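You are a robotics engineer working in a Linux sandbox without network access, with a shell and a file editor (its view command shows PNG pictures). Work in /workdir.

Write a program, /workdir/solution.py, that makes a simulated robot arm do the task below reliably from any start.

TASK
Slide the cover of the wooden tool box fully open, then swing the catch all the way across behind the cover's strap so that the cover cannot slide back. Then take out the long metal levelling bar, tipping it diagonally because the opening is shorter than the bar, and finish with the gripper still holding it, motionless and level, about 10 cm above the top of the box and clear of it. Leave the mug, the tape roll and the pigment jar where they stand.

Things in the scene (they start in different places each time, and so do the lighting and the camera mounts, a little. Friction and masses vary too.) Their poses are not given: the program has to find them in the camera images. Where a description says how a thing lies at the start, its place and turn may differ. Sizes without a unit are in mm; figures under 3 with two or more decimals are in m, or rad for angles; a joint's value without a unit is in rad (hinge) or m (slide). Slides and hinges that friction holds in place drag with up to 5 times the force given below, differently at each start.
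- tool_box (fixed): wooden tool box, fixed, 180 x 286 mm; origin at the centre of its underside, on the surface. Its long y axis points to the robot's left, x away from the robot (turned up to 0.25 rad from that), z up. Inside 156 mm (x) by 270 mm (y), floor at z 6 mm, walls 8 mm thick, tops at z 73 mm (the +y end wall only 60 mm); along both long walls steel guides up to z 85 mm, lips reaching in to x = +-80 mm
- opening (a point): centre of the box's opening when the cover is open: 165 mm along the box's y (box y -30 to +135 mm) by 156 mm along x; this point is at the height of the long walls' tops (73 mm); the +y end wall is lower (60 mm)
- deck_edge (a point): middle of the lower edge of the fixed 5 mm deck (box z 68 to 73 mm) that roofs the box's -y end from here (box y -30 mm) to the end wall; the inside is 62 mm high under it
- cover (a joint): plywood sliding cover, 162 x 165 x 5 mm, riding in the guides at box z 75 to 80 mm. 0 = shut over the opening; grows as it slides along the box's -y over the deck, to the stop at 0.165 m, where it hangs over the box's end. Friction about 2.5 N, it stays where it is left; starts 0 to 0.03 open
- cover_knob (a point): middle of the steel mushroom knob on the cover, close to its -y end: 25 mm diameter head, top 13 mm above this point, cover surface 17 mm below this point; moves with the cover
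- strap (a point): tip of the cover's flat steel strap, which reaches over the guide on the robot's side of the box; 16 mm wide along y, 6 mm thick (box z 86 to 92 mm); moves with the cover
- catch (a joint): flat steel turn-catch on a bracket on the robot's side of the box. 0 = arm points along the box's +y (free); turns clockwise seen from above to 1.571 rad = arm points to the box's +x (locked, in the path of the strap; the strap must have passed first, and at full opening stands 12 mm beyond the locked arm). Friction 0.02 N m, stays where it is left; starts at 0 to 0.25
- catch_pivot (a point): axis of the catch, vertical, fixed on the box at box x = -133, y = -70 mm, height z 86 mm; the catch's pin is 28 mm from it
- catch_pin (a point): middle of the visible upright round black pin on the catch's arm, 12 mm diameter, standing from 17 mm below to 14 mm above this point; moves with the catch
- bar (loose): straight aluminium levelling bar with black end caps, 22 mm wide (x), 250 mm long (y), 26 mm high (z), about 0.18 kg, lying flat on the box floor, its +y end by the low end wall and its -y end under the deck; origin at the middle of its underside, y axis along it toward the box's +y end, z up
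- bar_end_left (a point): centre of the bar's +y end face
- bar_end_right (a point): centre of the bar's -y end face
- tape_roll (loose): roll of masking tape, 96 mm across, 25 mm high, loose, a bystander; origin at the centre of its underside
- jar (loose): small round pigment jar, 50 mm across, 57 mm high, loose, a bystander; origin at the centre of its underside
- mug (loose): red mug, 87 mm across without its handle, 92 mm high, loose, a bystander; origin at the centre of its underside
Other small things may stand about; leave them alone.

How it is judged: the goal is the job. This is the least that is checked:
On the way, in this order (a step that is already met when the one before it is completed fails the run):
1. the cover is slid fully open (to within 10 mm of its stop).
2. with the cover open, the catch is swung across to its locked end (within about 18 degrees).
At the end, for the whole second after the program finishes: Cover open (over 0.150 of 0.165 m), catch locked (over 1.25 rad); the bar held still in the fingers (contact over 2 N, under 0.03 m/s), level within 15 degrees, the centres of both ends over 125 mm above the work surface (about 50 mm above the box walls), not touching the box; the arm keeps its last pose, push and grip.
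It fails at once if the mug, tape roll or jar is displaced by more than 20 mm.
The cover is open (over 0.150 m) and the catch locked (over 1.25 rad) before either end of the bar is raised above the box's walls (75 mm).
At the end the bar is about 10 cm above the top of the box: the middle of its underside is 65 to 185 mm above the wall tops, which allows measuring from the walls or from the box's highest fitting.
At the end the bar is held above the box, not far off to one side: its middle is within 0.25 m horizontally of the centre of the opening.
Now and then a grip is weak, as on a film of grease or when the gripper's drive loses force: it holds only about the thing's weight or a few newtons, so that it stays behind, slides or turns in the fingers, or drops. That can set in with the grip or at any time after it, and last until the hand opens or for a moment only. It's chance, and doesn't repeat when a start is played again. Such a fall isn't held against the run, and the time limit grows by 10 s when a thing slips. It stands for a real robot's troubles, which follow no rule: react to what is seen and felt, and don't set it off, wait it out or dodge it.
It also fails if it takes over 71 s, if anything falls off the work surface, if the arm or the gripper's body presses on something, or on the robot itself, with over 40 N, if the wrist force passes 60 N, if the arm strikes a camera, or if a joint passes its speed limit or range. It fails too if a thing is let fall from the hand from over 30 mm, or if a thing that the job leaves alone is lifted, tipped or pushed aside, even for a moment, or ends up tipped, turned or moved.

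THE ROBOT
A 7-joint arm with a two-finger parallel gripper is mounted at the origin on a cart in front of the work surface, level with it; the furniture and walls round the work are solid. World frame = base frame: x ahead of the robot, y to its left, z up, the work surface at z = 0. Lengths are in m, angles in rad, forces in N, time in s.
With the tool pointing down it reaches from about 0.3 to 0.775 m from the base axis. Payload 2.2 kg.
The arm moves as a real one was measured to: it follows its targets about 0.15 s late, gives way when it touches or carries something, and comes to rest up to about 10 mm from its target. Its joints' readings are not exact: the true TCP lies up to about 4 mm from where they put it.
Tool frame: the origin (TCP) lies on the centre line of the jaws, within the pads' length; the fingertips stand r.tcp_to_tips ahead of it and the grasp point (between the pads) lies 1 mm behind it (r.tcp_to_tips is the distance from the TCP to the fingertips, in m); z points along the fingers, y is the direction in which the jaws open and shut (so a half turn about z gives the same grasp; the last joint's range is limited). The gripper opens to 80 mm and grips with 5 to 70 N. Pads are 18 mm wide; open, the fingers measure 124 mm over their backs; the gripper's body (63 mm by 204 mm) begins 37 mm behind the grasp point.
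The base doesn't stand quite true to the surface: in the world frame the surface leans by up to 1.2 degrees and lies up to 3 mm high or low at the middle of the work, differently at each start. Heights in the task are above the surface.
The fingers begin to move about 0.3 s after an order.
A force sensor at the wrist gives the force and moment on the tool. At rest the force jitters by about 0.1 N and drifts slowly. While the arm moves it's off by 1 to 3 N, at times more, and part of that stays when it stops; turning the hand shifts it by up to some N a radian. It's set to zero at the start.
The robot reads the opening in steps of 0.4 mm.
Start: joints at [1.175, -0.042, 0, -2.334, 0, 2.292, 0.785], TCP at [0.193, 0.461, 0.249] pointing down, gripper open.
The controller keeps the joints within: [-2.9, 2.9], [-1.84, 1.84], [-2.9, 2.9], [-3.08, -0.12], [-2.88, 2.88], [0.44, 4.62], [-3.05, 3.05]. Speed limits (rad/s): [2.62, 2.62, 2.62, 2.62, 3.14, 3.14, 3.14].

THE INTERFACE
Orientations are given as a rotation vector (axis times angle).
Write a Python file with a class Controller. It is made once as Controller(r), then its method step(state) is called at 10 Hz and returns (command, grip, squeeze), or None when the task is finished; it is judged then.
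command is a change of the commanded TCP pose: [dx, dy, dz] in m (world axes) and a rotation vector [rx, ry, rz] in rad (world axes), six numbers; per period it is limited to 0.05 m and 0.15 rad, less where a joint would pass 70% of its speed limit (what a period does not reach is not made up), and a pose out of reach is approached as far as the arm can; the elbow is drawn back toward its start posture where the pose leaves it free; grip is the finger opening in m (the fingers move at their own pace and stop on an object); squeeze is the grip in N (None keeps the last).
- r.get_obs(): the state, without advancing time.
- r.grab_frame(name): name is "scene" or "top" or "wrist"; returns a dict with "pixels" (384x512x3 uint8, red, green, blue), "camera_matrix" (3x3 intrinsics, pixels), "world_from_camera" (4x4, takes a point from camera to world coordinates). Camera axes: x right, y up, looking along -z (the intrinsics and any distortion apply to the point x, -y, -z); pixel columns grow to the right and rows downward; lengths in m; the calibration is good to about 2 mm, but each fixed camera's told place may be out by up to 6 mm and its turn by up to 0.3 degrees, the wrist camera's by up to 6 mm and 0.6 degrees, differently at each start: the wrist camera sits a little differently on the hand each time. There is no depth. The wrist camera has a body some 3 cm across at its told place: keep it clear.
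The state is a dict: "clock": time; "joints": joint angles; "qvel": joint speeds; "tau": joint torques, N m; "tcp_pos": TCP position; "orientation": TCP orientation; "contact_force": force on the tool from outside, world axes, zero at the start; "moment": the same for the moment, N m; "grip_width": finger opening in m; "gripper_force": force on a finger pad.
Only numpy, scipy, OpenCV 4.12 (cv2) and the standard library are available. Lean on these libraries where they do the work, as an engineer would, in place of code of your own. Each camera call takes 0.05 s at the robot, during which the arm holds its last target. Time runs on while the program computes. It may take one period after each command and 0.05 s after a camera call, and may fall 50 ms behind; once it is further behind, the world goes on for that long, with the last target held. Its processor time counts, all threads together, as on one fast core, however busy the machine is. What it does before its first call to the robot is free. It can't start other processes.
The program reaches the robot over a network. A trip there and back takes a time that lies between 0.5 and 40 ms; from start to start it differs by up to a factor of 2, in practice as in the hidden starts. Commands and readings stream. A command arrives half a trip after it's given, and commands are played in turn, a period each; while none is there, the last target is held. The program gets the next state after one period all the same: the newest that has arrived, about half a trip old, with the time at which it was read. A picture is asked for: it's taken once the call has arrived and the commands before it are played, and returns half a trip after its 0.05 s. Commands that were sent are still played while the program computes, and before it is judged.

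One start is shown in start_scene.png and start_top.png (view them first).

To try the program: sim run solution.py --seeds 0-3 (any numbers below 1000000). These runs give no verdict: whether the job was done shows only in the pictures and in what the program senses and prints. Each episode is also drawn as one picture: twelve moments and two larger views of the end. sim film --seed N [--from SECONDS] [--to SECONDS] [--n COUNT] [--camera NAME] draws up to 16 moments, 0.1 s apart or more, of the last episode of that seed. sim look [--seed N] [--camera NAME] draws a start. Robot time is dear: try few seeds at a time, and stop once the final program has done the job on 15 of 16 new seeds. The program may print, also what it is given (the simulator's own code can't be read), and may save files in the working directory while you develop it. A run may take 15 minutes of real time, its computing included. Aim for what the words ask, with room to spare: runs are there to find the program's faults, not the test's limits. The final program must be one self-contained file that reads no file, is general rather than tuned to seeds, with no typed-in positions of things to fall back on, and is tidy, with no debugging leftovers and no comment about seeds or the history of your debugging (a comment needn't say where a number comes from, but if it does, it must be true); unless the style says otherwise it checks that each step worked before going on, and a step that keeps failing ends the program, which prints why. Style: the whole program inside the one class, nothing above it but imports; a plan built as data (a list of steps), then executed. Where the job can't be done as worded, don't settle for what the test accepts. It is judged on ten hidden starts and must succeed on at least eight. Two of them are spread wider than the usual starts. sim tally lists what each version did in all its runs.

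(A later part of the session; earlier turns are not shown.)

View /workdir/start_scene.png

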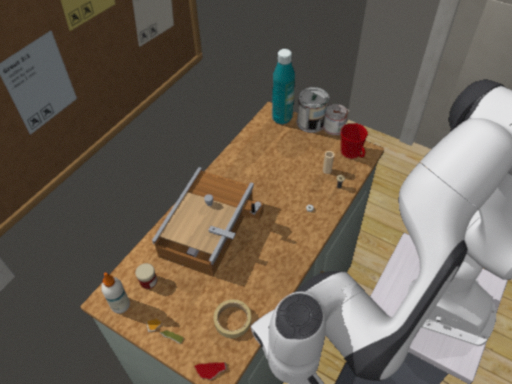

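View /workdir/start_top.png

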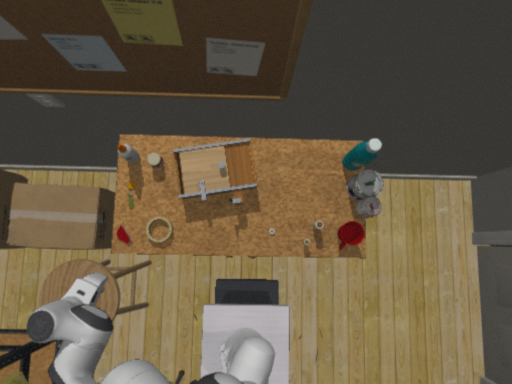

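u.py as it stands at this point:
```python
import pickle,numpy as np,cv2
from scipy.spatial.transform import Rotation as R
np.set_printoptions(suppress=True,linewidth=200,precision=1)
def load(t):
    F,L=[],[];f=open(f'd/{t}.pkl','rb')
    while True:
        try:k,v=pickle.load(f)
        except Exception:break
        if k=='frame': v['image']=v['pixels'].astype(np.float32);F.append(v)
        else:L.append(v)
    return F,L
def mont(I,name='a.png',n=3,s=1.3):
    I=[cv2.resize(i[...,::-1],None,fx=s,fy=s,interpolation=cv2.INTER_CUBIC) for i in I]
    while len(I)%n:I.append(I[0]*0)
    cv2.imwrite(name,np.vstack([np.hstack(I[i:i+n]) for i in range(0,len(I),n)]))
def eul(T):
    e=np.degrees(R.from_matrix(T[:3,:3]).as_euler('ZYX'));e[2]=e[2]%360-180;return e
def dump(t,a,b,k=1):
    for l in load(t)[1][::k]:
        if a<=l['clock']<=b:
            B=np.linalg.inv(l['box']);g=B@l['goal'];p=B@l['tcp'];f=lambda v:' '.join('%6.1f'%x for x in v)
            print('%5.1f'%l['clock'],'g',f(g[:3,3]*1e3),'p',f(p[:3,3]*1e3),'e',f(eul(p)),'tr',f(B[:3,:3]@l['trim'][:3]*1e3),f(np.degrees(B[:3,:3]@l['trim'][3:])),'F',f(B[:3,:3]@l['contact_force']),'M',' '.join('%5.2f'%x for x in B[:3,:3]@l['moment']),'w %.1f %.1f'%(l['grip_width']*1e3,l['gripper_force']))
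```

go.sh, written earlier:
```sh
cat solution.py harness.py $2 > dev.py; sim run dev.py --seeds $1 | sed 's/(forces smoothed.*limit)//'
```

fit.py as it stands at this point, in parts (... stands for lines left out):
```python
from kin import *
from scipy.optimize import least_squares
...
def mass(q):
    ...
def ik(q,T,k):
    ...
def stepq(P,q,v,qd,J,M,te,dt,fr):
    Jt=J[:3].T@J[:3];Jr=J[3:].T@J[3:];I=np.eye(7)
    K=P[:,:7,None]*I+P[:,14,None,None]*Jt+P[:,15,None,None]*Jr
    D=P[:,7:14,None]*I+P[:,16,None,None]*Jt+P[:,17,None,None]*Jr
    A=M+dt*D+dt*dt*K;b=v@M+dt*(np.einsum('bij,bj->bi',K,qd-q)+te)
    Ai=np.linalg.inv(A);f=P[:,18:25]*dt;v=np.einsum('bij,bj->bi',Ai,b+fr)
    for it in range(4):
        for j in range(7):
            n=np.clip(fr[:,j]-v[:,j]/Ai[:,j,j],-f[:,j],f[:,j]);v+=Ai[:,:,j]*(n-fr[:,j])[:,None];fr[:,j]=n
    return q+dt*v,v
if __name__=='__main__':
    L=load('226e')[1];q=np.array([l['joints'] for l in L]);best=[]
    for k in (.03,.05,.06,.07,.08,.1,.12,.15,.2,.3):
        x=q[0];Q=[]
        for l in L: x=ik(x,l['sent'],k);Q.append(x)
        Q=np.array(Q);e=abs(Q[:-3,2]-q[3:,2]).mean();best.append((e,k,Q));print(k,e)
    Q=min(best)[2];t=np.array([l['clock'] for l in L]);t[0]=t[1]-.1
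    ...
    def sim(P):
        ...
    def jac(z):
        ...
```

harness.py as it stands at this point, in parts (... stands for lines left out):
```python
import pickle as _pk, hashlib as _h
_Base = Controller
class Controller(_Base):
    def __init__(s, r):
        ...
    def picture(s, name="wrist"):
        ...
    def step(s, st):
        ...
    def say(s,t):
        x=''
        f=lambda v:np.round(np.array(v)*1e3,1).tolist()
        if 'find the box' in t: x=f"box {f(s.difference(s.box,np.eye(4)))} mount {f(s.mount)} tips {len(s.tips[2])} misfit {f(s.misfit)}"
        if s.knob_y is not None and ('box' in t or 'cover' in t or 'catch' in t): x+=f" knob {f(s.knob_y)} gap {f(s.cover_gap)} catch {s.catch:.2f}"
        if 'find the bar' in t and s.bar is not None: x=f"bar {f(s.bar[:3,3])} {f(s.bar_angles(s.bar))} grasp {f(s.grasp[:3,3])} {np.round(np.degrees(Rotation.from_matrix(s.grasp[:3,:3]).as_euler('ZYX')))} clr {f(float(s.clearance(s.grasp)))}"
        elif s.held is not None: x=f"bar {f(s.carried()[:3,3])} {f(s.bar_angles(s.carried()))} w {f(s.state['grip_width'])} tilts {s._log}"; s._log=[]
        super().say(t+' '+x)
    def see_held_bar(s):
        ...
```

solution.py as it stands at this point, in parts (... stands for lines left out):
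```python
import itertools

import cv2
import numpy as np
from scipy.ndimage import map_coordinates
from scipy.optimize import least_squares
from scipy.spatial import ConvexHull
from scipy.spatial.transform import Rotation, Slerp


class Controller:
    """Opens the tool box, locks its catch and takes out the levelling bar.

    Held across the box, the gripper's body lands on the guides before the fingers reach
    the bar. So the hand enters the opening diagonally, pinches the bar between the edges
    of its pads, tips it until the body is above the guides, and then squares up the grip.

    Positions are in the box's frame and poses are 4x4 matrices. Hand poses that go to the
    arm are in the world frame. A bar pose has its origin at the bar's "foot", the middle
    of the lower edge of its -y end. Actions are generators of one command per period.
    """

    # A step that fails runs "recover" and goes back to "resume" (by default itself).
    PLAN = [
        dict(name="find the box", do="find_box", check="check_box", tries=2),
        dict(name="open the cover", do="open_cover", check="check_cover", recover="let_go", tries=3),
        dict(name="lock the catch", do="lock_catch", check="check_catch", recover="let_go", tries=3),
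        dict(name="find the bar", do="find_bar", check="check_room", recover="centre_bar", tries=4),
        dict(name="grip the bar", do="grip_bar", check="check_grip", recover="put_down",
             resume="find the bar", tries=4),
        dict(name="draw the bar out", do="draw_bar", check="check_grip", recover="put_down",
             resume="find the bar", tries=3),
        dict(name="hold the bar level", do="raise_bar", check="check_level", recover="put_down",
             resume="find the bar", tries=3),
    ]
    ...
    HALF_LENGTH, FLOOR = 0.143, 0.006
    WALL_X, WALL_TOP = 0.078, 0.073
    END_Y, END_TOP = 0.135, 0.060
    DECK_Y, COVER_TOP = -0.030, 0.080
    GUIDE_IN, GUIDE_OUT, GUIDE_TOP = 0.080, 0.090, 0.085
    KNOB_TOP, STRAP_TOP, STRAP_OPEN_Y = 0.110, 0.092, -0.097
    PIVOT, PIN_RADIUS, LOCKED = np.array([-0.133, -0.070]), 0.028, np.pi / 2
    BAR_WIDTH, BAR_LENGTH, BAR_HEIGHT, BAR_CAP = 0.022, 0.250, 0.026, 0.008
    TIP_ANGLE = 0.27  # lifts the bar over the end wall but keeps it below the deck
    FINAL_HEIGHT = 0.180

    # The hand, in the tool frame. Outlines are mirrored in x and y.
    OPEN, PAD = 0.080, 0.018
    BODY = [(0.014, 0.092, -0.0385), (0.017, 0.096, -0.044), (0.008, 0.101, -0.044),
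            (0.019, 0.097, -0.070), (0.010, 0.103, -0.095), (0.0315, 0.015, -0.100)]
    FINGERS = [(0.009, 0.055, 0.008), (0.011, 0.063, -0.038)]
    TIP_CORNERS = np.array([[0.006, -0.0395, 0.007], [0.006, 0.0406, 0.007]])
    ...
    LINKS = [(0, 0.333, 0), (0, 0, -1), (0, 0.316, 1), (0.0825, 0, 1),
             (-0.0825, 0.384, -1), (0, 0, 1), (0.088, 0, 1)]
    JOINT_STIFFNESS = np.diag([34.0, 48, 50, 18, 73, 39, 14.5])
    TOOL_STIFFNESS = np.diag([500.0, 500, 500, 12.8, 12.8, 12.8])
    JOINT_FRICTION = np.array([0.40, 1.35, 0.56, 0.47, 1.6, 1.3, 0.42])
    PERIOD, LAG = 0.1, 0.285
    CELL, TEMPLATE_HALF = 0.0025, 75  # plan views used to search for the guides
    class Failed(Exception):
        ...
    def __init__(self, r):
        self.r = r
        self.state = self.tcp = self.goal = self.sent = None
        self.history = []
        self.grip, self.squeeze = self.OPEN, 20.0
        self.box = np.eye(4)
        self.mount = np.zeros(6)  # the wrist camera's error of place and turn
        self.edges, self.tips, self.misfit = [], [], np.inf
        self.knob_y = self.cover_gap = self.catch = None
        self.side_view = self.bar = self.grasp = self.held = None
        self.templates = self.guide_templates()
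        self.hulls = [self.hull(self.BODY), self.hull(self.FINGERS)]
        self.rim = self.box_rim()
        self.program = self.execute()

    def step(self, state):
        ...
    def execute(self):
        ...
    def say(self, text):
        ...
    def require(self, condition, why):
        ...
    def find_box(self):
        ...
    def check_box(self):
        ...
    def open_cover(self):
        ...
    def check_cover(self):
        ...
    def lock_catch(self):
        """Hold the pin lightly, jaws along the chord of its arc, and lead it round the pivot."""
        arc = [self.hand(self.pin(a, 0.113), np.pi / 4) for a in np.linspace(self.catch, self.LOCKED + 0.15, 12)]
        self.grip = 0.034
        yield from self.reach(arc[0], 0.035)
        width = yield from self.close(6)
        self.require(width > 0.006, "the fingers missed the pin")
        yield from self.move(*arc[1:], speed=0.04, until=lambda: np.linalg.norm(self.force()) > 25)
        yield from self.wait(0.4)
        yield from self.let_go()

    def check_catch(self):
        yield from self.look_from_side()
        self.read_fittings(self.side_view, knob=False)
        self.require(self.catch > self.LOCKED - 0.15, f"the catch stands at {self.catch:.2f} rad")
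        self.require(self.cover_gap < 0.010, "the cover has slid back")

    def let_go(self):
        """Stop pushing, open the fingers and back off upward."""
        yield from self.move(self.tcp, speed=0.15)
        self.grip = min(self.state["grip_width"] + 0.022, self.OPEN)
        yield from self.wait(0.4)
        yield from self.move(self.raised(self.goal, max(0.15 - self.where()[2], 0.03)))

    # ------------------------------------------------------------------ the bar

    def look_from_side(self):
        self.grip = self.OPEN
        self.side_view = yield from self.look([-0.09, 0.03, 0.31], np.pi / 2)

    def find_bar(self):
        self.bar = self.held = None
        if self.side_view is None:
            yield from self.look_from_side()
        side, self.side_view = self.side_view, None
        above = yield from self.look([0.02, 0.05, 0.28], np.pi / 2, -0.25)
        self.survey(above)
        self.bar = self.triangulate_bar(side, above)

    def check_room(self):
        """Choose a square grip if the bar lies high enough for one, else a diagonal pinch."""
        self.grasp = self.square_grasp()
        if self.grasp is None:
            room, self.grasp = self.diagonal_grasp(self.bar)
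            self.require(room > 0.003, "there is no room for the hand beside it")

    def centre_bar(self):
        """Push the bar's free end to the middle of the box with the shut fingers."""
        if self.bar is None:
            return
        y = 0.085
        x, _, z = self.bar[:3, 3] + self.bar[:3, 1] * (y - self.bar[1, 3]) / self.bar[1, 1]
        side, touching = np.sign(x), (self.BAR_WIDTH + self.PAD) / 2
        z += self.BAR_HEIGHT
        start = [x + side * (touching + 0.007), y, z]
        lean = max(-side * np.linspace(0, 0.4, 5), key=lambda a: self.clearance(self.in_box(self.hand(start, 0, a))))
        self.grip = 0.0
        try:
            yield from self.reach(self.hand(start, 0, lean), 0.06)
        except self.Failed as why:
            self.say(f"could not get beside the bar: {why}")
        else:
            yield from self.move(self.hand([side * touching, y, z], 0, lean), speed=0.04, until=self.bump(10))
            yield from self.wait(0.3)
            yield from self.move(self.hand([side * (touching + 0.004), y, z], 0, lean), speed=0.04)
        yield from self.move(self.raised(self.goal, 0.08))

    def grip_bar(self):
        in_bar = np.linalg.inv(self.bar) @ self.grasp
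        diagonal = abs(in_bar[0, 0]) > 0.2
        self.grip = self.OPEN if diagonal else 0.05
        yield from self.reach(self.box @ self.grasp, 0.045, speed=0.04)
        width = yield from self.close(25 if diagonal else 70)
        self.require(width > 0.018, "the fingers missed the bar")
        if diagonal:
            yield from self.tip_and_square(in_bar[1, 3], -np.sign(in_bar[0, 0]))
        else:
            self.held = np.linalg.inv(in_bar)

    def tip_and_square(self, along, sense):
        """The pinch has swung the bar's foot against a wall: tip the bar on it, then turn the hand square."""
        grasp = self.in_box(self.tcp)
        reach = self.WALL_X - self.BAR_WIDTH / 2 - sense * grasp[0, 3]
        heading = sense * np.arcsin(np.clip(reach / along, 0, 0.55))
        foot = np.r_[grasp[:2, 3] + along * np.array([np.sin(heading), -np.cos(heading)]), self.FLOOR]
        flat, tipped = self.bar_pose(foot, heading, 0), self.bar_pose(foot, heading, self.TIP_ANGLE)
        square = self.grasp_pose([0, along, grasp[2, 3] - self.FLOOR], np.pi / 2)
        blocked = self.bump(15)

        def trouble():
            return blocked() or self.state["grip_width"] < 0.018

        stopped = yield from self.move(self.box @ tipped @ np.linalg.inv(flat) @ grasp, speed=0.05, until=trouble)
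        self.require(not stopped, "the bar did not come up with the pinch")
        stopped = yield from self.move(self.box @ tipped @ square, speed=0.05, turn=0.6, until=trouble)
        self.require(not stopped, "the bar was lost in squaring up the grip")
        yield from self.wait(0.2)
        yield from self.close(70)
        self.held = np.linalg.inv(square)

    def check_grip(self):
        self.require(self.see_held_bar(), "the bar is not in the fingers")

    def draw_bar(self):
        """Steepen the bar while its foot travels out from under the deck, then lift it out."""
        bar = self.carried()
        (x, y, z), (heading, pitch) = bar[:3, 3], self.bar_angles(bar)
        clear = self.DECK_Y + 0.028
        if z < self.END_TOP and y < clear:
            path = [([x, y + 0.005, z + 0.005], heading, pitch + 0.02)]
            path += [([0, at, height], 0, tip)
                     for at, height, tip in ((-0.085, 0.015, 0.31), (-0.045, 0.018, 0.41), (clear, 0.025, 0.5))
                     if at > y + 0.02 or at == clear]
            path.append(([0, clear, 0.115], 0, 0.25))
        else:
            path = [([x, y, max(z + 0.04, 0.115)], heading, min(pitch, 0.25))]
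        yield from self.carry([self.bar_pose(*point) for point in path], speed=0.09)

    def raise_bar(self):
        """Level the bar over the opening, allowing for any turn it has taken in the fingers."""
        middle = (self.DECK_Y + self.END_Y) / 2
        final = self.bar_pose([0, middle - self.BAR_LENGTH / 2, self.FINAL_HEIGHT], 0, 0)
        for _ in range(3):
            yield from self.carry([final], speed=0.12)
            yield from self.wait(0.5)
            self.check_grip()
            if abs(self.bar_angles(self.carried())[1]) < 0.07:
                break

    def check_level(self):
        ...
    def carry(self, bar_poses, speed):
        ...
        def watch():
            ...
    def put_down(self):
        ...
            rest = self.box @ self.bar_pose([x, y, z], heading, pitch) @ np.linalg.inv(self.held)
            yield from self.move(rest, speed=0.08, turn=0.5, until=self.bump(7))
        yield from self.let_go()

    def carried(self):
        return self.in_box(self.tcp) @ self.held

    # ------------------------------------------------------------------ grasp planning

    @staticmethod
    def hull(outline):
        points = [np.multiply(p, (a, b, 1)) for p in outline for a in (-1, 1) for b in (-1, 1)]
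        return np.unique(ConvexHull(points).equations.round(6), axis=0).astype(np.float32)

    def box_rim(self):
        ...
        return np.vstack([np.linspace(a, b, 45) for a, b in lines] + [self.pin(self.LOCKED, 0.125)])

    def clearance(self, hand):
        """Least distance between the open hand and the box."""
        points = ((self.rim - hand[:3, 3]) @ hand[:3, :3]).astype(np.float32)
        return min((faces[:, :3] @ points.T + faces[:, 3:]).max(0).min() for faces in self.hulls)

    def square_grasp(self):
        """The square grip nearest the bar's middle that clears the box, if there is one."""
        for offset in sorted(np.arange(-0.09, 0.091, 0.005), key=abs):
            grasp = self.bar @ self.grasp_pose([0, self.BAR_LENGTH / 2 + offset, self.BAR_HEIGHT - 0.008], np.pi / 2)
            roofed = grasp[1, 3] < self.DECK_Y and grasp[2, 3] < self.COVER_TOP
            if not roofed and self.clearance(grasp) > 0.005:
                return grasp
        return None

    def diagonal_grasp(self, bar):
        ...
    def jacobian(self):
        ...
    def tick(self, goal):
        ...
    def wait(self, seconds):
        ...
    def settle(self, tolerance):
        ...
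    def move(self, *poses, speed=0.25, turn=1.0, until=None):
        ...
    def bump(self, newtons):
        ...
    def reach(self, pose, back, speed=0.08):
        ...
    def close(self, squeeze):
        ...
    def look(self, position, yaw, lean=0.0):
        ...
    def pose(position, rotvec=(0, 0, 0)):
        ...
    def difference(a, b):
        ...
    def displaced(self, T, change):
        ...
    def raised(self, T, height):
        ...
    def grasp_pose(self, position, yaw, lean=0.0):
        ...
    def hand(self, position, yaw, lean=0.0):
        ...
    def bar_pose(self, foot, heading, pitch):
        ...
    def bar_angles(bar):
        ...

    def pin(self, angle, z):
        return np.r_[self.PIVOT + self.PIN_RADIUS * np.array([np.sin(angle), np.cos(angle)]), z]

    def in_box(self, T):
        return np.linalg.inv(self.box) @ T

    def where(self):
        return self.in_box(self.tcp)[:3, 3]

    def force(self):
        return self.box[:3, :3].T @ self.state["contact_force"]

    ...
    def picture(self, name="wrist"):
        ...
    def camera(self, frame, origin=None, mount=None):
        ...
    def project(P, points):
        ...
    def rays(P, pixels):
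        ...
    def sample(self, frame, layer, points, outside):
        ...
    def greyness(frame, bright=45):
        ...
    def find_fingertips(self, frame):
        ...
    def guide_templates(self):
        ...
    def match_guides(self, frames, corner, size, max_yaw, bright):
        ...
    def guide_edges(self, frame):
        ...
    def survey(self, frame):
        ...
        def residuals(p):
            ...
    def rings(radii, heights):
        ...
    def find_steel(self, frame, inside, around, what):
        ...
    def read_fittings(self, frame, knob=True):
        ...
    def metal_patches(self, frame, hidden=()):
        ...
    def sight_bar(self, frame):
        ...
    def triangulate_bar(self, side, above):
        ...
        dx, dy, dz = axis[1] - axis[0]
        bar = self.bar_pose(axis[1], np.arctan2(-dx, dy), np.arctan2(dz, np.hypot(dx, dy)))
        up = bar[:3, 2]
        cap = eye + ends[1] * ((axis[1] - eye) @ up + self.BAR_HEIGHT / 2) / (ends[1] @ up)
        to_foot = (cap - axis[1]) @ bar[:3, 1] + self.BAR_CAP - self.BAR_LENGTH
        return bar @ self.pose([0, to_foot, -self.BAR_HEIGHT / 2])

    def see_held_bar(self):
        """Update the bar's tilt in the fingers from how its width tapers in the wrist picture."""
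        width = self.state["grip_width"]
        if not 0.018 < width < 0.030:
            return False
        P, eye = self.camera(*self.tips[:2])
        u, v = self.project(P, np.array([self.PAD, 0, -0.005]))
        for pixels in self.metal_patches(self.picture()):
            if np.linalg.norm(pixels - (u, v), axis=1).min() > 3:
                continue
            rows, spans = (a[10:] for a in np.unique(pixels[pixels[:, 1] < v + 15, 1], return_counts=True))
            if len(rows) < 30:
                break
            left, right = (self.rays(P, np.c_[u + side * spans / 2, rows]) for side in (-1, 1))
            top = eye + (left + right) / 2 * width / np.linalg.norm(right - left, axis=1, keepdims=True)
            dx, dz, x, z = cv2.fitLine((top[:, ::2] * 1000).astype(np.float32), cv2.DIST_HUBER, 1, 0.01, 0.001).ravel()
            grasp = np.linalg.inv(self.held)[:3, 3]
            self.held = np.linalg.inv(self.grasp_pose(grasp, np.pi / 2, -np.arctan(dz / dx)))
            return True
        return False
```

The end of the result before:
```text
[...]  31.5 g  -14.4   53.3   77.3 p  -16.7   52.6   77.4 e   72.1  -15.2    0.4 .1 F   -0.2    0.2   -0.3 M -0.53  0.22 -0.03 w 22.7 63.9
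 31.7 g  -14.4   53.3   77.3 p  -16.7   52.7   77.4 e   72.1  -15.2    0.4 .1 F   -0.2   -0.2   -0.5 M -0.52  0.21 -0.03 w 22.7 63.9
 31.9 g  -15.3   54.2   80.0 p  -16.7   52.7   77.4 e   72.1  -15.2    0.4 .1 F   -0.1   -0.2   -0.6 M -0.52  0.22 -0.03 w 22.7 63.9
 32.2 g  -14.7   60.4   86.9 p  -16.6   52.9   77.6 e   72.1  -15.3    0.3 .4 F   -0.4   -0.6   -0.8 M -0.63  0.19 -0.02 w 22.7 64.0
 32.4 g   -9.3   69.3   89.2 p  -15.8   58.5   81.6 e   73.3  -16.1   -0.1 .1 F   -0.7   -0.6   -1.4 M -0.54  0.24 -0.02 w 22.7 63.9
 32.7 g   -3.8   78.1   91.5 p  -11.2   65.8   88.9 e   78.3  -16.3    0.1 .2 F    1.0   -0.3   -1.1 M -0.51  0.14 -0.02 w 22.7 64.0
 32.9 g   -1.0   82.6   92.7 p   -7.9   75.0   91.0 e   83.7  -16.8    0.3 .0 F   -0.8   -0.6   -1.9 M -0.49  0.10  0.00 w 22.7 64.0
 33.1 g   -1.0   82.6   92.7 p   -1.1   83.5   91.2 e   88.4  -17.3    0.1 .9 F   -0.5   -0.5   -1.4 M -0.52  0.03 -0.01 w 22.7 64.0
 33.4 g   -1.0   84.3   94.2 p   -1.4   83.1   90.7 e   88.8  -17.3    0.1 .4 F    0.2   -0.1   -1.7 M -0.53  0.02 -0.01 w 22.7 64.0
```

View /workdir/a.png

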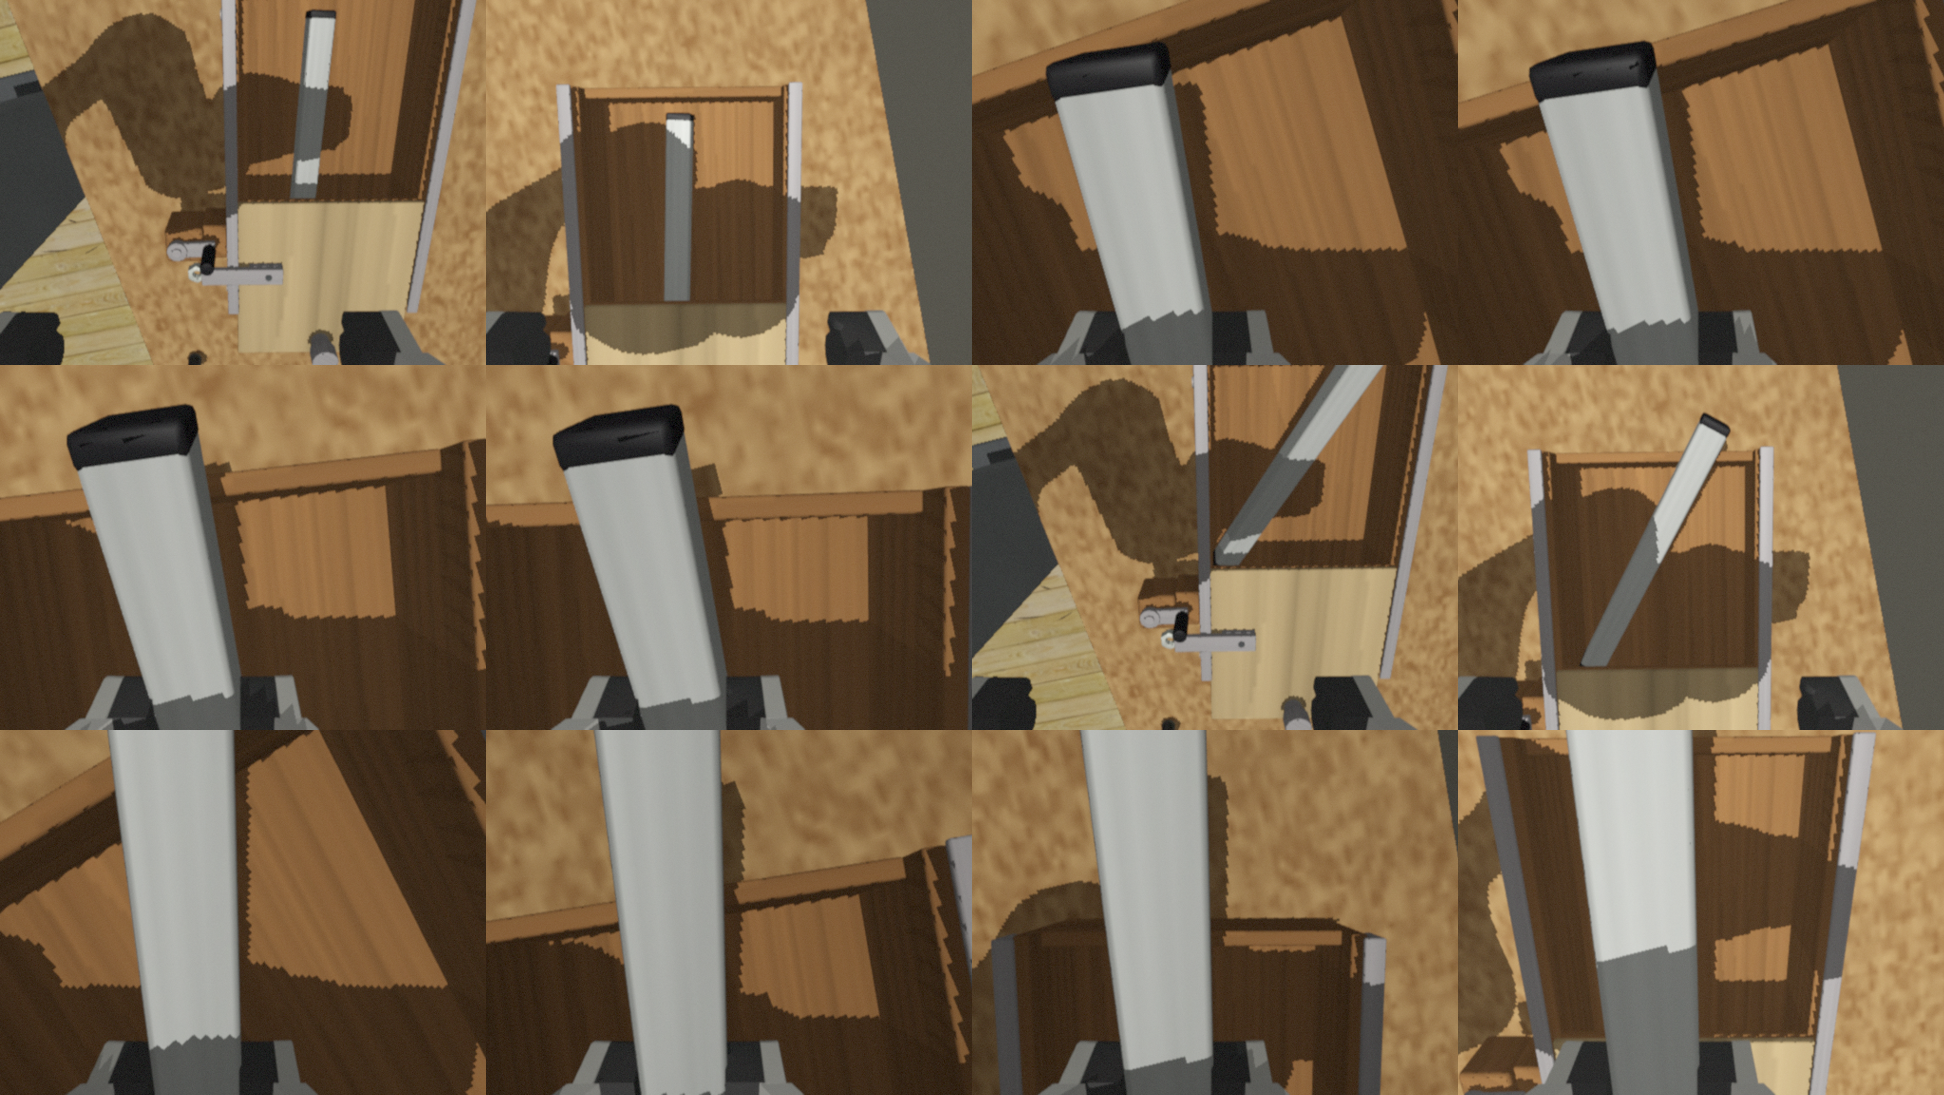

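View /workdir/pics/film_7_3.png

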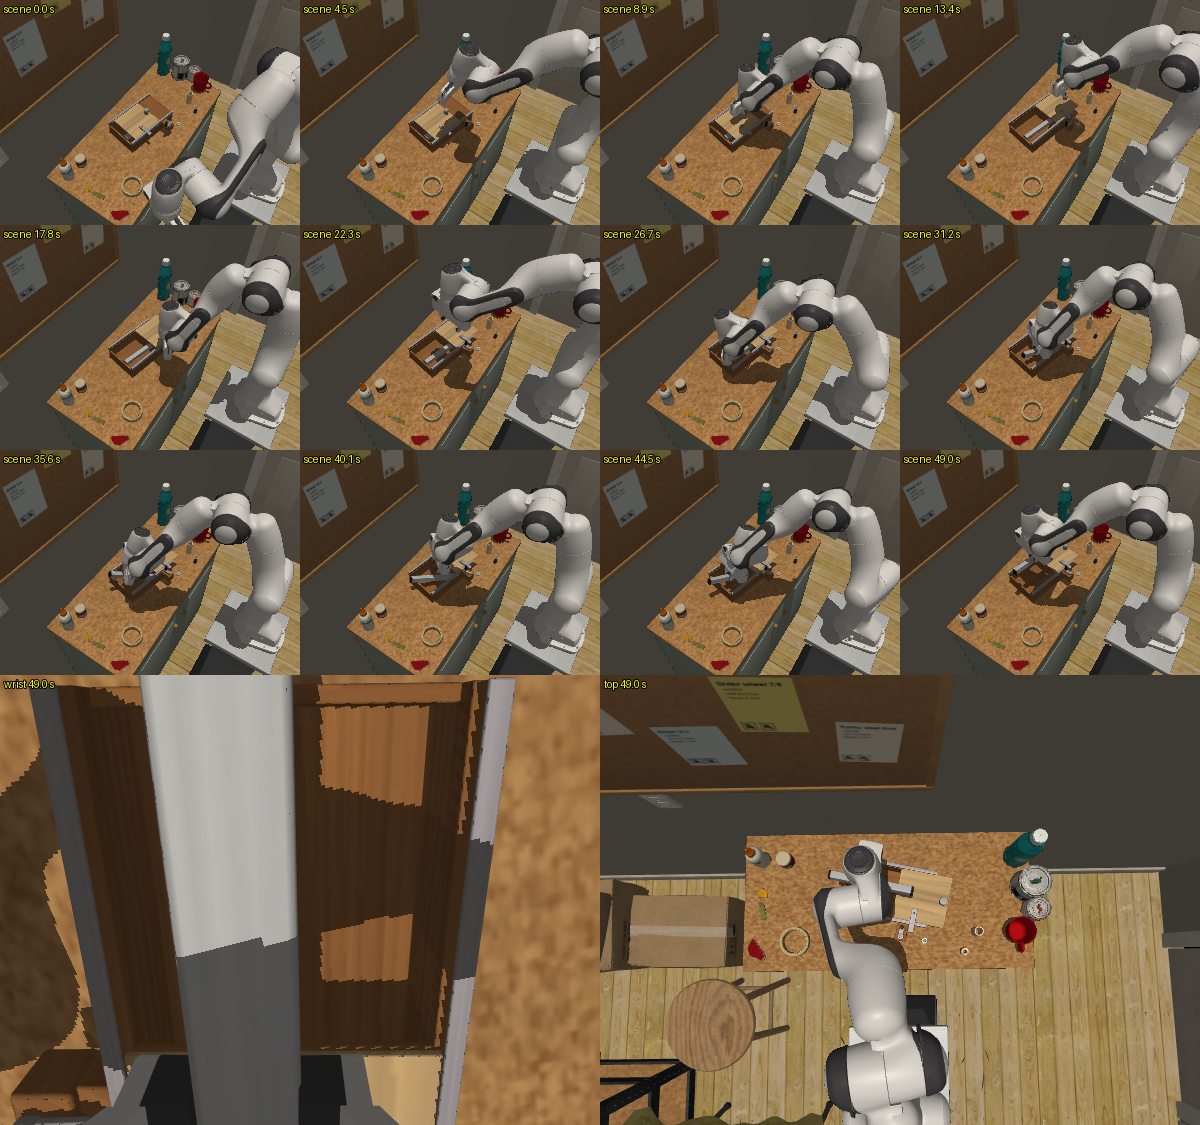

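```bash
cd /workdir; cp d/9151.pkl d/k1.pkl; cp P.npy P_old.npy; sed -i "s/L=load('226e')\[1\]/L=load('k1')[1]/" fit.py; python3 fit.py | tail -3
cat > t5.py <<'E'
from u import *
import time,types
from solution import Controller as C
c=C(types.SimpleNamespace(tcp_to_tips=.008))
for h in (0,-.05,-.3):
  for x in (-.02,-.015,-.01,-.005,0,.005,.01,.02):
    t=time.time();r,g=c.diagonal_grasp(c.bar_pose([x+.2*np.sin(h),.076-.2*np.cos(h),.006],h,0));print(h,x,round(r*1e3,1),g[:3,3]*1e3,eul(g),round(time.time()-t,2))
I=[]
for t in('k1','3b13'):
  F,L=load(t);c.box=L[-1]['box'];c.mount=L[-1]['mount']
  for f in [f for f in F if f['name']=='wrist'][1:5]:
    c.read_fittings(f,False) if 1 else 0
    P=c.camera(f)[0];u,v=c.project(P,c.pin(.8,.1)).astype(int);im=cv2.resize(cv2.getRectSubPix(f['pixels'],(81,81),(float(u),float(v))),None,fx=6,fy=6,interpolation=2)
    for p in c.project(P,c.pin(c.catch,0)+c.rings([.006],[.092,.123])):cv2.circle(im,((p-(u,v)+40.5)*6).astype(int),1,(0,255,0))
    cv2.putText(im,'%.2f'%c.catch,(5,25),0,1,(255,255,255));I.append(im)
mont(I,n=4,s=1)
E
python3 t5.py
```

View /workdir/a.png

```text
[3.64  3.229 3.809 1.396 1.654 3.446]
[ 63.441  58.875  30.416  32.193  67.538  46.107  25.467  14.892   8.197   6.876   6.735   6.237   3.753   2.324 542.336  14.898   5.388   2.204   0.411   1.641   0.291   0.608   1.442   1.653
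   0.709   0.097] [0.99  1.143 1.135 0.478 0.561 0.574]
0 -0.02 0.6 [-20.  71.  28.] [32.  8.  0.] 0.06
0 -0.015 1.7 [-15.  61.  28.] [32.  8.  0.] 0.05
0 -0.01 3.5 [-10.  71.  28.] [144.  -8.   0.] 0.05
0 -0.005 4.8 [-5. 66. 28.] [36.  4. -0.] 0.05
0 0 5.2 [ 0. 66. 28.] [36.  0. -0.] 0.05
0 0.005 4.8 [ 5. 66. 28.] [36. -4.  0.] 0.05
0 0.01 3.5 [10. 71. 28.] [36. -8.  0.] 0.05
0 0.02 0.6 [20. 71. 28.] [148.   8.   0.] 0.06
-0.05 -0.02 1.7 [-20.2  71.   28. ] [31.1  8.   0. ] 0.06
-0.05 -0.015 3.1 [-15.7  61.   28. ] [31.1  8.   0. ] 0.06
-0.05 -0.01 4.1 [-10.7  61.   28. ] [33.1  8.   0. ] 0.05
-0.05 -0.005 5.3 [-5.5 66.  28. ] [35.1  4.   0. ] 0.05
-0.05 0 6.5 [-0.5 66.  28. ] [35.1  0.   0. ] 0.04
-0.05 0.005 5.4 [ 2.5 66.1 28. ] [37.1 -4.   0. ] 0.05
-0.05 0.01 4.1 [ 7.5 66.1 28. ] [35.1 -4.   0. ] 0.05
-0.05 0.02 1.7 [19.8 71.  28. ] [29.1 -8.   0. ] 0.06
-0.3 -0.02 4.3 [-21.   65.9  28. ] [26.8  8.   0. ] 0.06
-0.3 -0.015 4.2 [-18.   66.4  28. ] [26.8  8.   0. ] 0.06
-0.3 -0.01 5.4 [-11.   65.9  28. ] [30.8  4.  -0. ] 0.06
-0.3 -0.005 5.4 [-9.9 67.  28. ] [28.8  4.   0. ] 0.06
-0.3 0 6.5 [-1.  65.9 28. ] [34.8  0.   0. ] 0.06
-0.3 0.005 6.5 [ 0.1 67.  28. ] [34.8  0.   0. ] 0.06
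-0.3 0.01 6.5 [ 5.1 67.  28. ] [32.8  0.   0. ] 0.06
-0.3 0.02 4.2 [16.6 71.8 28. ] [28.8 -8.  -0. ] 0.06
```

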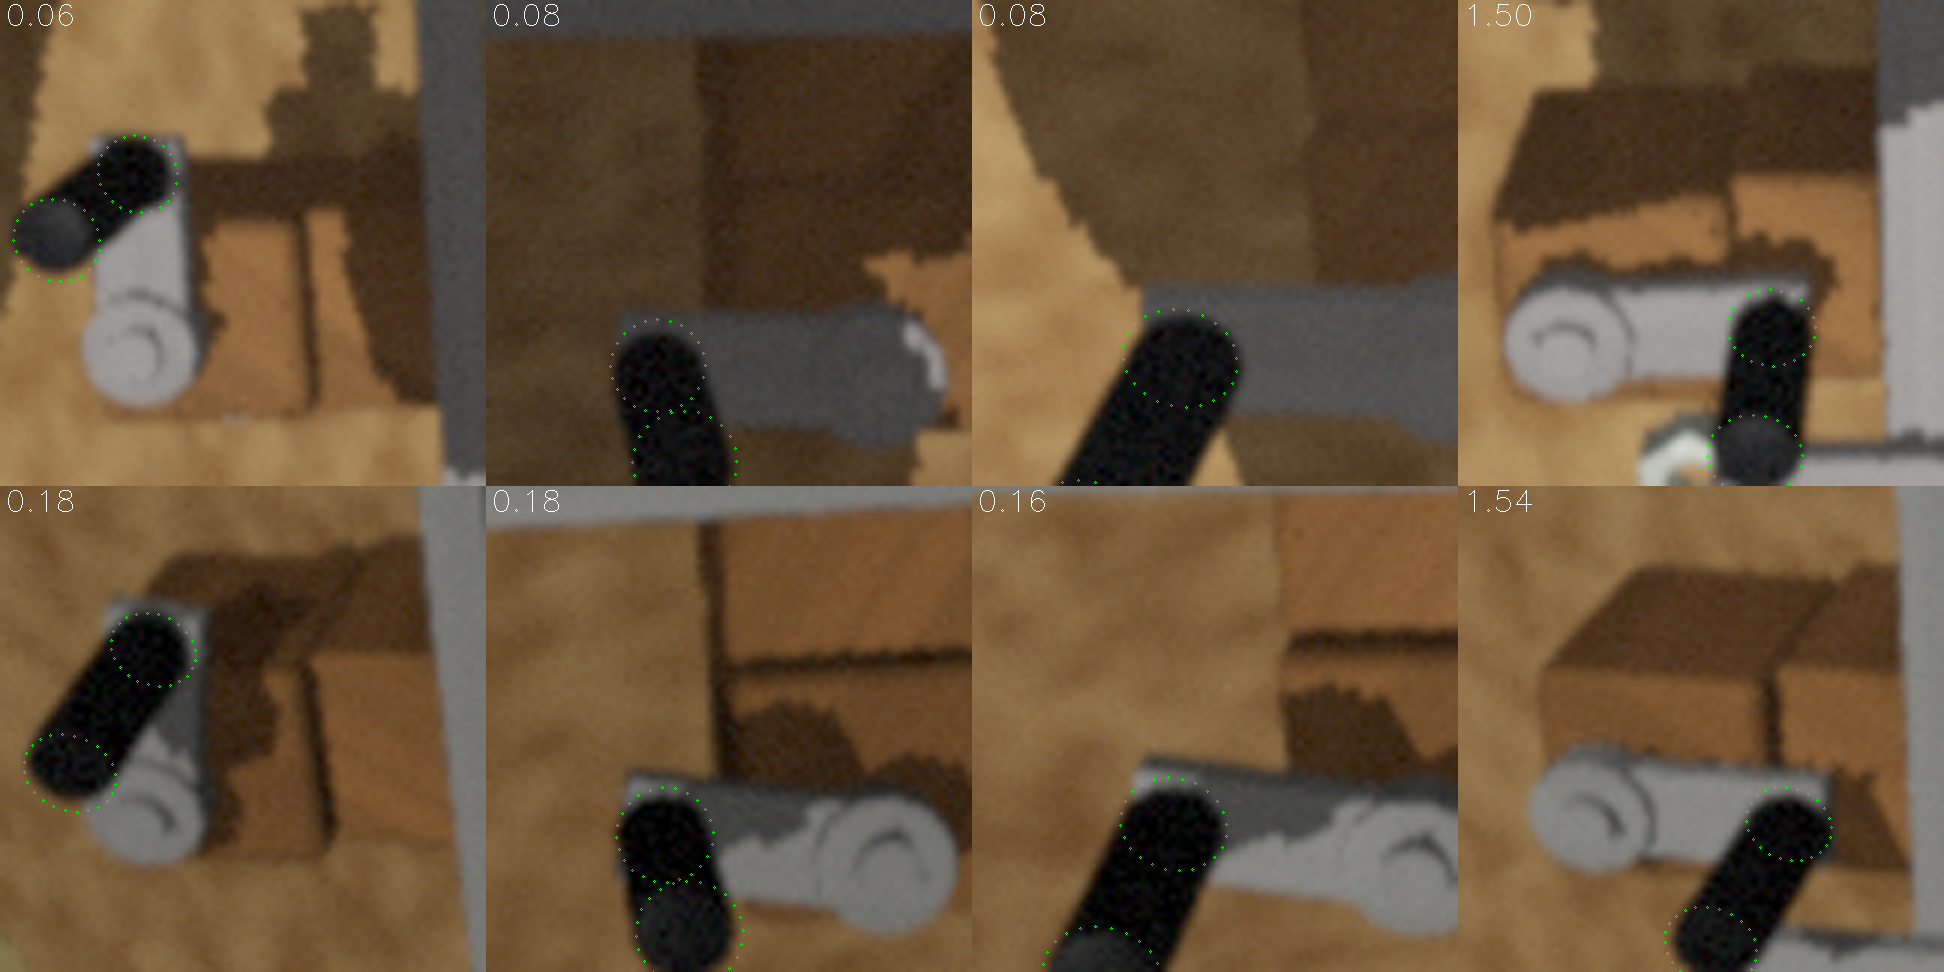

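```bash
cd /workdir; python3 - <<'E'
s=open('solution.py').read()
def between(a,b,new):
    global s
    i=s.index(a);j=s.index(b,i) if b else len(s);s=s[:i]+new+s[j:]
def rep(a,b):
    global s
    assert s.count(a)==1,a;s=s.replace(a,b)
rep("""    of its pads, tips it until the body is above the guides, and then squares up the grip.
""","""    of its pads and props it on the low end wall, where it can be gripped at its middle.
""")
rep("Rotation, Slerp\n","Rotation, Slerp\nfrom scipy.stats import siegelslopes\n")
between('        dict(name="find the bar"','    ]\n','''        dict(name="make room", do="centre_bar", check="check_room", recover="back_off", tries=4),
        dict(name="prop up the bar", do="prop_bar", check="check_propped", recover="put_down",
             resume="make room", tries=4),
        dict(name="grip the bar", do="grip_bar", check="check_grip", recover="put_down",
             resume="make room", tries=3),
        dict(name="draw the bar out", do="draw_bar", check="check_grip", recover="put_down",
             resume="make room", tries=3),
        dict(name="hold the bar level", do="raise_bar", check="check_level", recover="put_down",
             resume="make room", tries=3),
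''')
rep("    FINAL_HEIGHT = 0.180\n","    PROP_Y = -0.048  # the foot of the propped bar\n    FINAL_HEIGHT = 0.180\n")
rep("self.bar = self.grasp = self.held","self.bar = self.held")
between("        arc = [self.hand","        self.grip = 0.034","""        arc = [self.pin(angle, 0.113) for angle in np.linspace(self.catch, self.LOCKED, 12)]
        arc = [self.hand(point, np.pi / 4) for point in arc + [arc[-1] - (0, 0.009, 0)]]
""")
rep('and lead it round the pivot."""','and lead it round into its stop."""')
between("    def let_go","    def draw_bar",'''    def let_go(self):
        """Stop pushing, open the fingers and back off."""
        yield from self.move(self.tcp, speed=0.15)
        self.grip = min(self.state["grip_width"] + 0.022, self.OPEN)
        self.held = None
        yield from self.wait(0.4)
        yield from self.back_off()

    def back_off(self):
        yield from self.move(self.raised(self.goal, max(0.15 - self.in_box(self.tcp)[2, 3], 0.01)))

    # ------------------------------------------------------------------ the bar

    def look_from_side(self):
        self.grip = self.OPEN
        self.side_view = yield from self.look([-0.09, 0.03, 0.31], np.pi / 2)

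    def find_bar(self):
        """Locate the bar, unless it has not been touched since it was last seen."""
        if self.bar is not None:
            return
        if self.side_view is None:
            yield from self.look_from_side()
        side, self.side_view = self.side_view, None
        above = yield from self.look([0.02, 0.05, 0.28], np.pi / 2, -0.3)
        if len(self.edges) < 3:
            self.survey(above)
        self.bar = self.triangulate_bar(side, above)

    def has_room(self):
        return self.square_grasp(self.bar) is not None or self.diagonal_grasp(self.bar)[0] > 0.003

    def centre_bar(self):
        """If the bar lies too near a wall, push its free end to the middle with the shut fingers."""
        yield from self.find_bar()
        if self.has_room():
            return
        bar, self.bar = self.bar, None
        y = 0.085
        x, _, z = bar[:3, 3] + bar[:3, 1] * (y - bar[1, 3]) / bar[1, 1] + (0, 0, self.BAR_HEIGHT)
        side, touching = np.sign(x), (self.BAR_WIDTH + self.PAD) / 2
        start = [x + side * (touching + 0.007), y, z]
        lean = next((a for a in -side * np.linspace(0, 0.4, 5) if self.clearance(self.grasp_pose(start, 0, a)) > 0.003),
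                    None)
        self.require(lean is not None, "the fingers do not fit between the bar and the wall")
        self.grip = 0.0
        yield from self.reach(self.hand(start, 0, lean), 0.04)
        yield from self.move(self.hand([side * touching, y, z], 0, lean), speed=0.04, until=self.bump(10))
        yield from self.wait(0.3)
        yield from self.move(self.hand([side * (touching + 0.004), y, z], 0, lean), speed=0.04)
        yield from self.back_off()

    def check_room(self):
        yield from self.find_bar()
        self.require(self.has_room(), "the hand does not fit beside the bar")

    def prop_bar(self):
        """Pinch the bar diagonally, tip it up on its foot and draw it onto the low end wall."""
        if self.square_grasp(self.bar) is not None:
            return
        bar, self.bar = self.bar, None
        _, pinch = self.diagonal_grasp(bar)
        self.grip = self.OPEN
        yield from self.reach(self.box @ pinch, 0.035, speed=0.03)
        yield from self.close(25)
        self.require(self.holding(), "the fingers missed the bar")

        # The pinch swings the bar round until its foot meets a long wall.
        in_bar = np.linalg.inv(bar) @ pinch
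        along, sense = in_bar[1, 3], -np.sign(in_bar[0, 0])
        swing = self.WALL_X - self.BAR_WIDTH / 2 - sense * pinch[0, 3]
        heading = sense * np.arcsin(np.clip(swing / along, 0, 0.55))
        foot = np.r_[pinch[:2, 3] + along * np.array([np.sin(heading), -np.cos(heading)]), self.FLOOR]
        tipped = self.bar_pose(foot, heading, self.TIP_ANGLE)
        square = self.grasp_pose([0, along, in_bar[2, 3]], np.pi / 2)
        propped = [0, self.PROP_Y, self.FLOOR]
        path = [tipped @ np.linalg.inv(self.bar_pose(foot, heading, 0)) @ pinch,
                tipped @ square,
                self.bar_pose(propped, 0, self.rest_pitch(propped) + 0.04) @ square,
                self.bar_pose(propped, 0, self.rest_pitch(propped)) @ square]
        blocked = self.bump(15)
        yield from self.move(*[self.box @ pose for pose in path], speed=0.055, turn=0.6,
                             until=lambda: blocked() or not self.holding())
        self.held = np.linalg.inv(square)
        self.require(self.holding(), "the bar slipped out of the pinch")
        self.require(not blocked(), "the bar has snagged")
        yield from self.wait(0.3)
        yield from self.let_go()

    def check_propped(self):
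        yield from self.find_bar()
        self.require(self.square_grasp(self.bar) is not None, "the bar still lies too low for a square grip")

    def grip_bar(self):
        bar, self.bar = self.bar, None
        grasp = self.square_grasp(bar)
        self.grip = 0.05
        yield from self.reach(self.box @ grasp, 0.035, speed=0.06)
        yield from self.close(60)
        self.held = np.linalg.inv(grasp) @ bar

    def check_grip(self):
        self.require(self.holding(), "the bar is not in the fingers")
        self.require(self.state["grip_width"] < self.BAR_HEIGHT + 0.003, "the bar is askew in the fingers")
        self.require(self.state["gripper_force"] > self.squeeze / 4, "the grip has lost its force")

''')
between("        if z < self.END_TOP and y < clear","    # ------------------------------------------------------------------ grasp planning",'''        if z < self.END_TOP:
            clear = max(clear, y)
            path = [([x, y + 0.005, z + 0.008], heading, pitch + 0.03),
                    ([x / 2, clear, 0.025], heading / 2, 0.45),
                    ([0, clear, 0.115], 0, 0.25)]
        else:
            path = [([x, y, z + 0.05], heading, pitch)]
        yield from self.carry([self.bar_pose(*point) for point in path], speed=0.09)

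    def raise_bar(self):
        """Level the bar over the opening, allowing for any turn it has taken in the fingers."""
        middle = (self.DECK_Y + self.END_Y) / 2
        final = self.bar_pose([0, middle - self.BAR_LENGTH / 2, self.FINAL_HEIGHT], 0, 0)
        for _ in range(3):
            yield from self.carry([final], speed=0.12)
            yield from self.wait(0.5)
            self.check_grip()
            self.require(self.see_held_bar(), "the bar is not seen to lie along the fingers")
            if abs(self.bar_angles(self.carried())[1]) < 0.07:
                break

    def check_level(self):
        before = self.bar_angles(self.carried())[1]
        yield from self.wait(0.2)
        self.check_grip()
        self.require(self.see_held_bar(), "the bar is not seen to lie along the fingers")
        pitch = self.bar_angles(self.carried())[1]
        self.require(abs(pitch) < 0.12 and abs(pitch - before) < 0.05, "the bar is turning in the fingers")
        self.require(abs(self.carried()[2, 3] - self.FINAL_HEIGHT) < 0.03, "the bar is not at its height")

    def carry(self, bar_poses, speed):
        """Move the held bar through the poses, watching for a slip or a snag."""
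        start, ticks, blocked = self.held, itertools.count(1), self.bump(12)

        def watch():
            self.check_grip()
            self.require(not blocked(), "the bar has snagged")
            if next(ticks) % 4 == 0 and self.see_held_bar():
                turned = np.linalg.norm(self.difference(self.held, start)[3:])
                self.require(turned < 0.2, "the bar has turned in the fingers")

        yield from self.move(*[self.box @ bar @ np.linalg.inv(start) for bar in bar_poses],
                             speed=speed, turn=0.5, until=watch)

    def put_down(self):
        """If the bar is still in the fingers, rest it on the box before letting go."""
        if self.held is not None and self.holding():
            bar = self.carried()
            x, y, z = bar[:3, 3]
            on_cover = y < self.DECK_Y + 0.012 and z > self.END_TOP
            foot = [x, min(y, self.DECK_Y - 0.02), self.COVER_TOP] if on_cover else [x, y, self.FLOOR]
            rest = self.bar_pose(foot, self.bar_angles(bar)[0], self.rest_pitch(foot))
            rest = self.box @ rest @ np.linalg.inv(self.held)
            landed = self.bump(7)
            for height, speed in ((0.012, 0.12), (0.0, 0.04)):
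                if (yield from self.move(self.raised(rest, height), speed=speed, turn=0.6,
                                         until=lambda: landed() or not self.holding())):
                    break
            else:
                yield from self.wait(0.3)
        yield from self.let_go()

    def rest_pitch(self, foot):
        """Pitch of a bar that has its foot there and lies on the end wall."""
        return np.arctan2(self.END_TOP - foot[2], self.END_Y - foot[1])

    def holding(self):
        return self.state["grip_width"] > self.BAR_WIDTH - 0.004

    def carried(self):
        return self.in_box(self.tcp) @ self.held

''')
rep("def square_grasp(self):","def square_grasp(self, bar):")
rep("grasp = self.bar @ self.grasp_pose","grasp = bar @ self.grasp_pose")
between("    def where(self)","    def force","")
between("    def see_held_bar",None,'''    def see_held_bar(self):
        """Update the bar's tilt in the fingers from how it tapers in the wrist picture; False if unseen."""
        P, eye = self.camera(*self.tips[:2])
        u, v = self.project(P, np.array([self.PAD, 0, -0.008])).astype(int)
        metal = cv2.medianBlur((self.greyness(self.picture()) > 0.5).astype(np.uint8), 5)[:v]
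        spans = np.cumprod(metal[:, u:], axis=1).sum(1) + np.cumprod(metal[:, u - 1::-1], axis=1).sum(1)
        rows = np.flatnonzero((spans > 45) & (spans < 230))[::3]
        if len(rows) < 30:
            return False
        slope, intercept = siegelslopes(spans[rows].astype(float), rows)
        if np.sum(abs(intercept + slope * rows - spans[rows]) < 2) < 30:
            return False
        rows = rows[[0, -1]]
        left, right = (self.rays(P, np.c_[u + side * (intercept + slope * rows) / 2, rows]) for side in (-1, 1))
        far, near = (left + right) / np.linalg.norm(right - left, axis=1, keepdims=True)
        dx, _, dz = far - near
        self.held = np.linalg.inv(self.grasp_pose(np.linalg.inv(self.held)[:3, 3], np.pi / 2, -np.arctan2(dz, dx)))
        return True
''')
rep("P, eye = self.camera(*self.tips[:2])","P, _ = self.camera(*self.tips[:2])")
open('solution.py','w').write(s)
h=open('harness.py').read()
i=h.index("        if 'find the bar'");j=h.index("        elif s.held")
h=h[:i]+"""        if s.bar is not None: x=f"bar {f(s.bar[:3,3])} {f(s.bar_angles(s.bar))}"\n"""+h[j:]
h+='''    def reach(s,pose,back,**k):
        yield from super().reach(pose,back,**k)
        if k: print('        reached',np.round(s.in_box(pose)[:3,3]*1e3,1),np.round(np.degrees(Rotation.from_matrix(s.in_box(pose)[:3,:3]).as_euler('ZYX'))),'err',np.round((s.in_box(s.tcp)-s.in_box(pose))[:3,3]*1e3,1),'clr %.1f'%(s.clearance(s.in_box(pose))*1e3),'F',np.round(s.force(),1))
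'''
open('harness.py','w').write(h)
E
sh go.sh 0-2
```

```text
seed 0: ran (54.33 s, 0.16 s of it while the program computed)
  peaks : {'wrist_N': 19.24, 'joint_speed': 0.41}
  printed:
    TAG 4d36
      5.2 s  find the box: done box [568.3, -25.6, 5.0, 14.3, -1.8, 61.0] mount [-2.2, 4.0, -0.1, 2.6, -4.5, -5.4] tips 2 misfit 0.1 knob -29.7 gap 148.5 catch 0.26
     14.1 s  open the cover: done  knob -178.5 gap -1.0 catch 0.26
     22.8 s  lock the catch: done  knob -178.5 gap 0.5 catch 1.50
     24.1 s  make room: done bar [12.4, -118.8, 6.0] [29.3, 0.0]
            reached [ 7.  66.1 28. ] [146.   4. 180.] err [-2.5  0.2 -0.3] clr 5.3 F [-2.9 -1.5  0.1]
     37.0 s  prop up the bar: done bar [-31.6, -32.4, 10.0] [-185.2, 301.5]
            reached [-10.6  79.7  64.3] [ 79. -17. 180.] err [-2.1  0.6 -1. ] clr 5.9 F [-0.2  0.8  0.5]
     40.5 s  grip the bar: done bar [-32.7, -31.5, 10.1] [-187.0, 304.2] w 21.5 tilts []
     40.6 s  could not draw the bar out: the grip has lost its force bar [-32.4, -31.3, 10.2] [-184.2, 303.7] w 21.9 tilts []
     46.0 s  make room: done bar [-33.9, -33.7, 10.0] [-192.4, 299.1]
     46.0 s  prop up the bar: done bar [-33.9, -33.7, 10.0] [-192.4, 299.1]
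            reached [-11.1  83.   65.5] [ 79. -17. 180.] err [-2.1  0.3 -1. ] clr 5.5 F [-1.   0.6  0.6]
     49.5 s  grip the bar: done bar [-35.1, -32.9, 10.1] [-195.4, 301.5] w 21.5 tilts []
     51.2 s  draw the bar out: done bar [-1.3, -0.6, 104.0] [-8.9, 276.0] w 21.5 tilts [-0.5, -0.1, -0.2]
     52.9 s  hold the bar level: done bar [-2.3, -73.2, 178.7] [0.3, -5.3] w 21.5 tilts [-0.4, -0.5, -0.5, -0.5]
seed 1: ran (45.29 s, 0.15 s of it while the program computed)
  peaks : {'wrist_N': 18.23, 'joint_speed': 0.45}
  printed:
    TAG c04d
      5.2 s  find the box: done box [663.2, 62.4, 0.7, 2.9, 14.6, 55.6] mount [4.2, 2.8, 0.2, 3.3, 0.3, -3.6] tips 2 misfit 0.2 knob -29.7 gap 148.0 catch 0.04
     14.0 s  open the cover: done  knob -178.2 gap -0.5 catch 0.02
     22.4 s  lock the catch: done  knob -178.2 gap 1.3 catch 1.48
     23.7 s  make room: done bar [-7.8, -123.9, 6.0] [-12.3, 0.0]
            reached [-5.5 66.1 28. ] [ 35.   4. 180.] err [-2.3  0.1  0.3] clr 5.3 F [-0.5 -0.1  0.2]
     36.7 s  prop up the bar: done bar [41.7, -30.6, 11.1] [264.5, 302.3]
            reached [10.7 84.  66.9] [105. -17. 180.] err [-1.5  0.1 -0.2] clr 5.3 F [0.8 0.5 0.3]
     40.5 s  grip the bar: done bar [40.0, -30.3, 10.5] [262.4, 306.6] w 21.5 tilts []
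     42.2 s  draw the bar out: done bar [4.3, -0.3, 106.4] [20.3, 258.7] w 21.5 tilts [-0.7, -0.9, -1.0]
     43.9 s  hold the bar level: done bar [-1.4, -71.0, 174.2] [1.2, 37.5] w 21.5 tilts [0.2, 0.8, 0.8, 0.8]
seed 2: ran (44.47 s, 0.16 s of it while the program computed)
  peaks : {'wrist_N': 21.56, 'joint_speed': 0.48}
  printed:
    TAG e82d
      5.0 s  find the box: done box [590.7, 16.8, 2.3, 19.5, -2.5, -435.4] mount [-0.2, 4.6, 2.3, 1.1, 5.5, 4.4] tips 2 misfit 0.2 knob -21.7 gap 156.5 catch 0.22
     14.0 s  open the cover: done  knob -177.8 gap -0.2 catch 0.20
     22.2 s  lock the catch: done  knob -177.8 gap 1.5 catch 1.54
     23.4 s  make room: done bar [-3.9, -120.5, 6.0] [-53.1, 0.0]
            reached [ 6.2 69.2 28. ] [ 35.  -4. 180.] err [-2.4 -0.7  0. ] clr 5.3 F [ 0.  -0.7  0.1]
     36.2 s  prop up the bar: done bar [27.4, -37.7, 9.8] [162.2, 301.8]
            reached [ 9.  74.8 64.2] [ 99. -17. 180.] err [-2.1 -0.2 -0.7] clr 7.3 F [-0.3  0.3 -1. ]
     39.7 s  grip the bar: done bar [26.7, -37.5, 10.2] [165.6, 302.1] w 21.5 tilts []
     41.4 s  draw the bar out: done bar [1.9, -1.5, 106.7] [14.7, 255.7] w 21.5 tilts [-1.5, -1.4, -1.3]
     43.1 s  hold the bar level: done bar [-2.9, -73.1, 176.9] [1.1, 5.4] w 21.5 tilts [-0.8, -0.4, -0.9, -0.9]
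seed 0 drawn, picture: /workdir/pics/film_10_0.png
seed 1 drawn, picture: /workdir/pics/film_10_1.png
seed 2 drawn, picture: /workdir/pics/film_10_2.png
3 run
```

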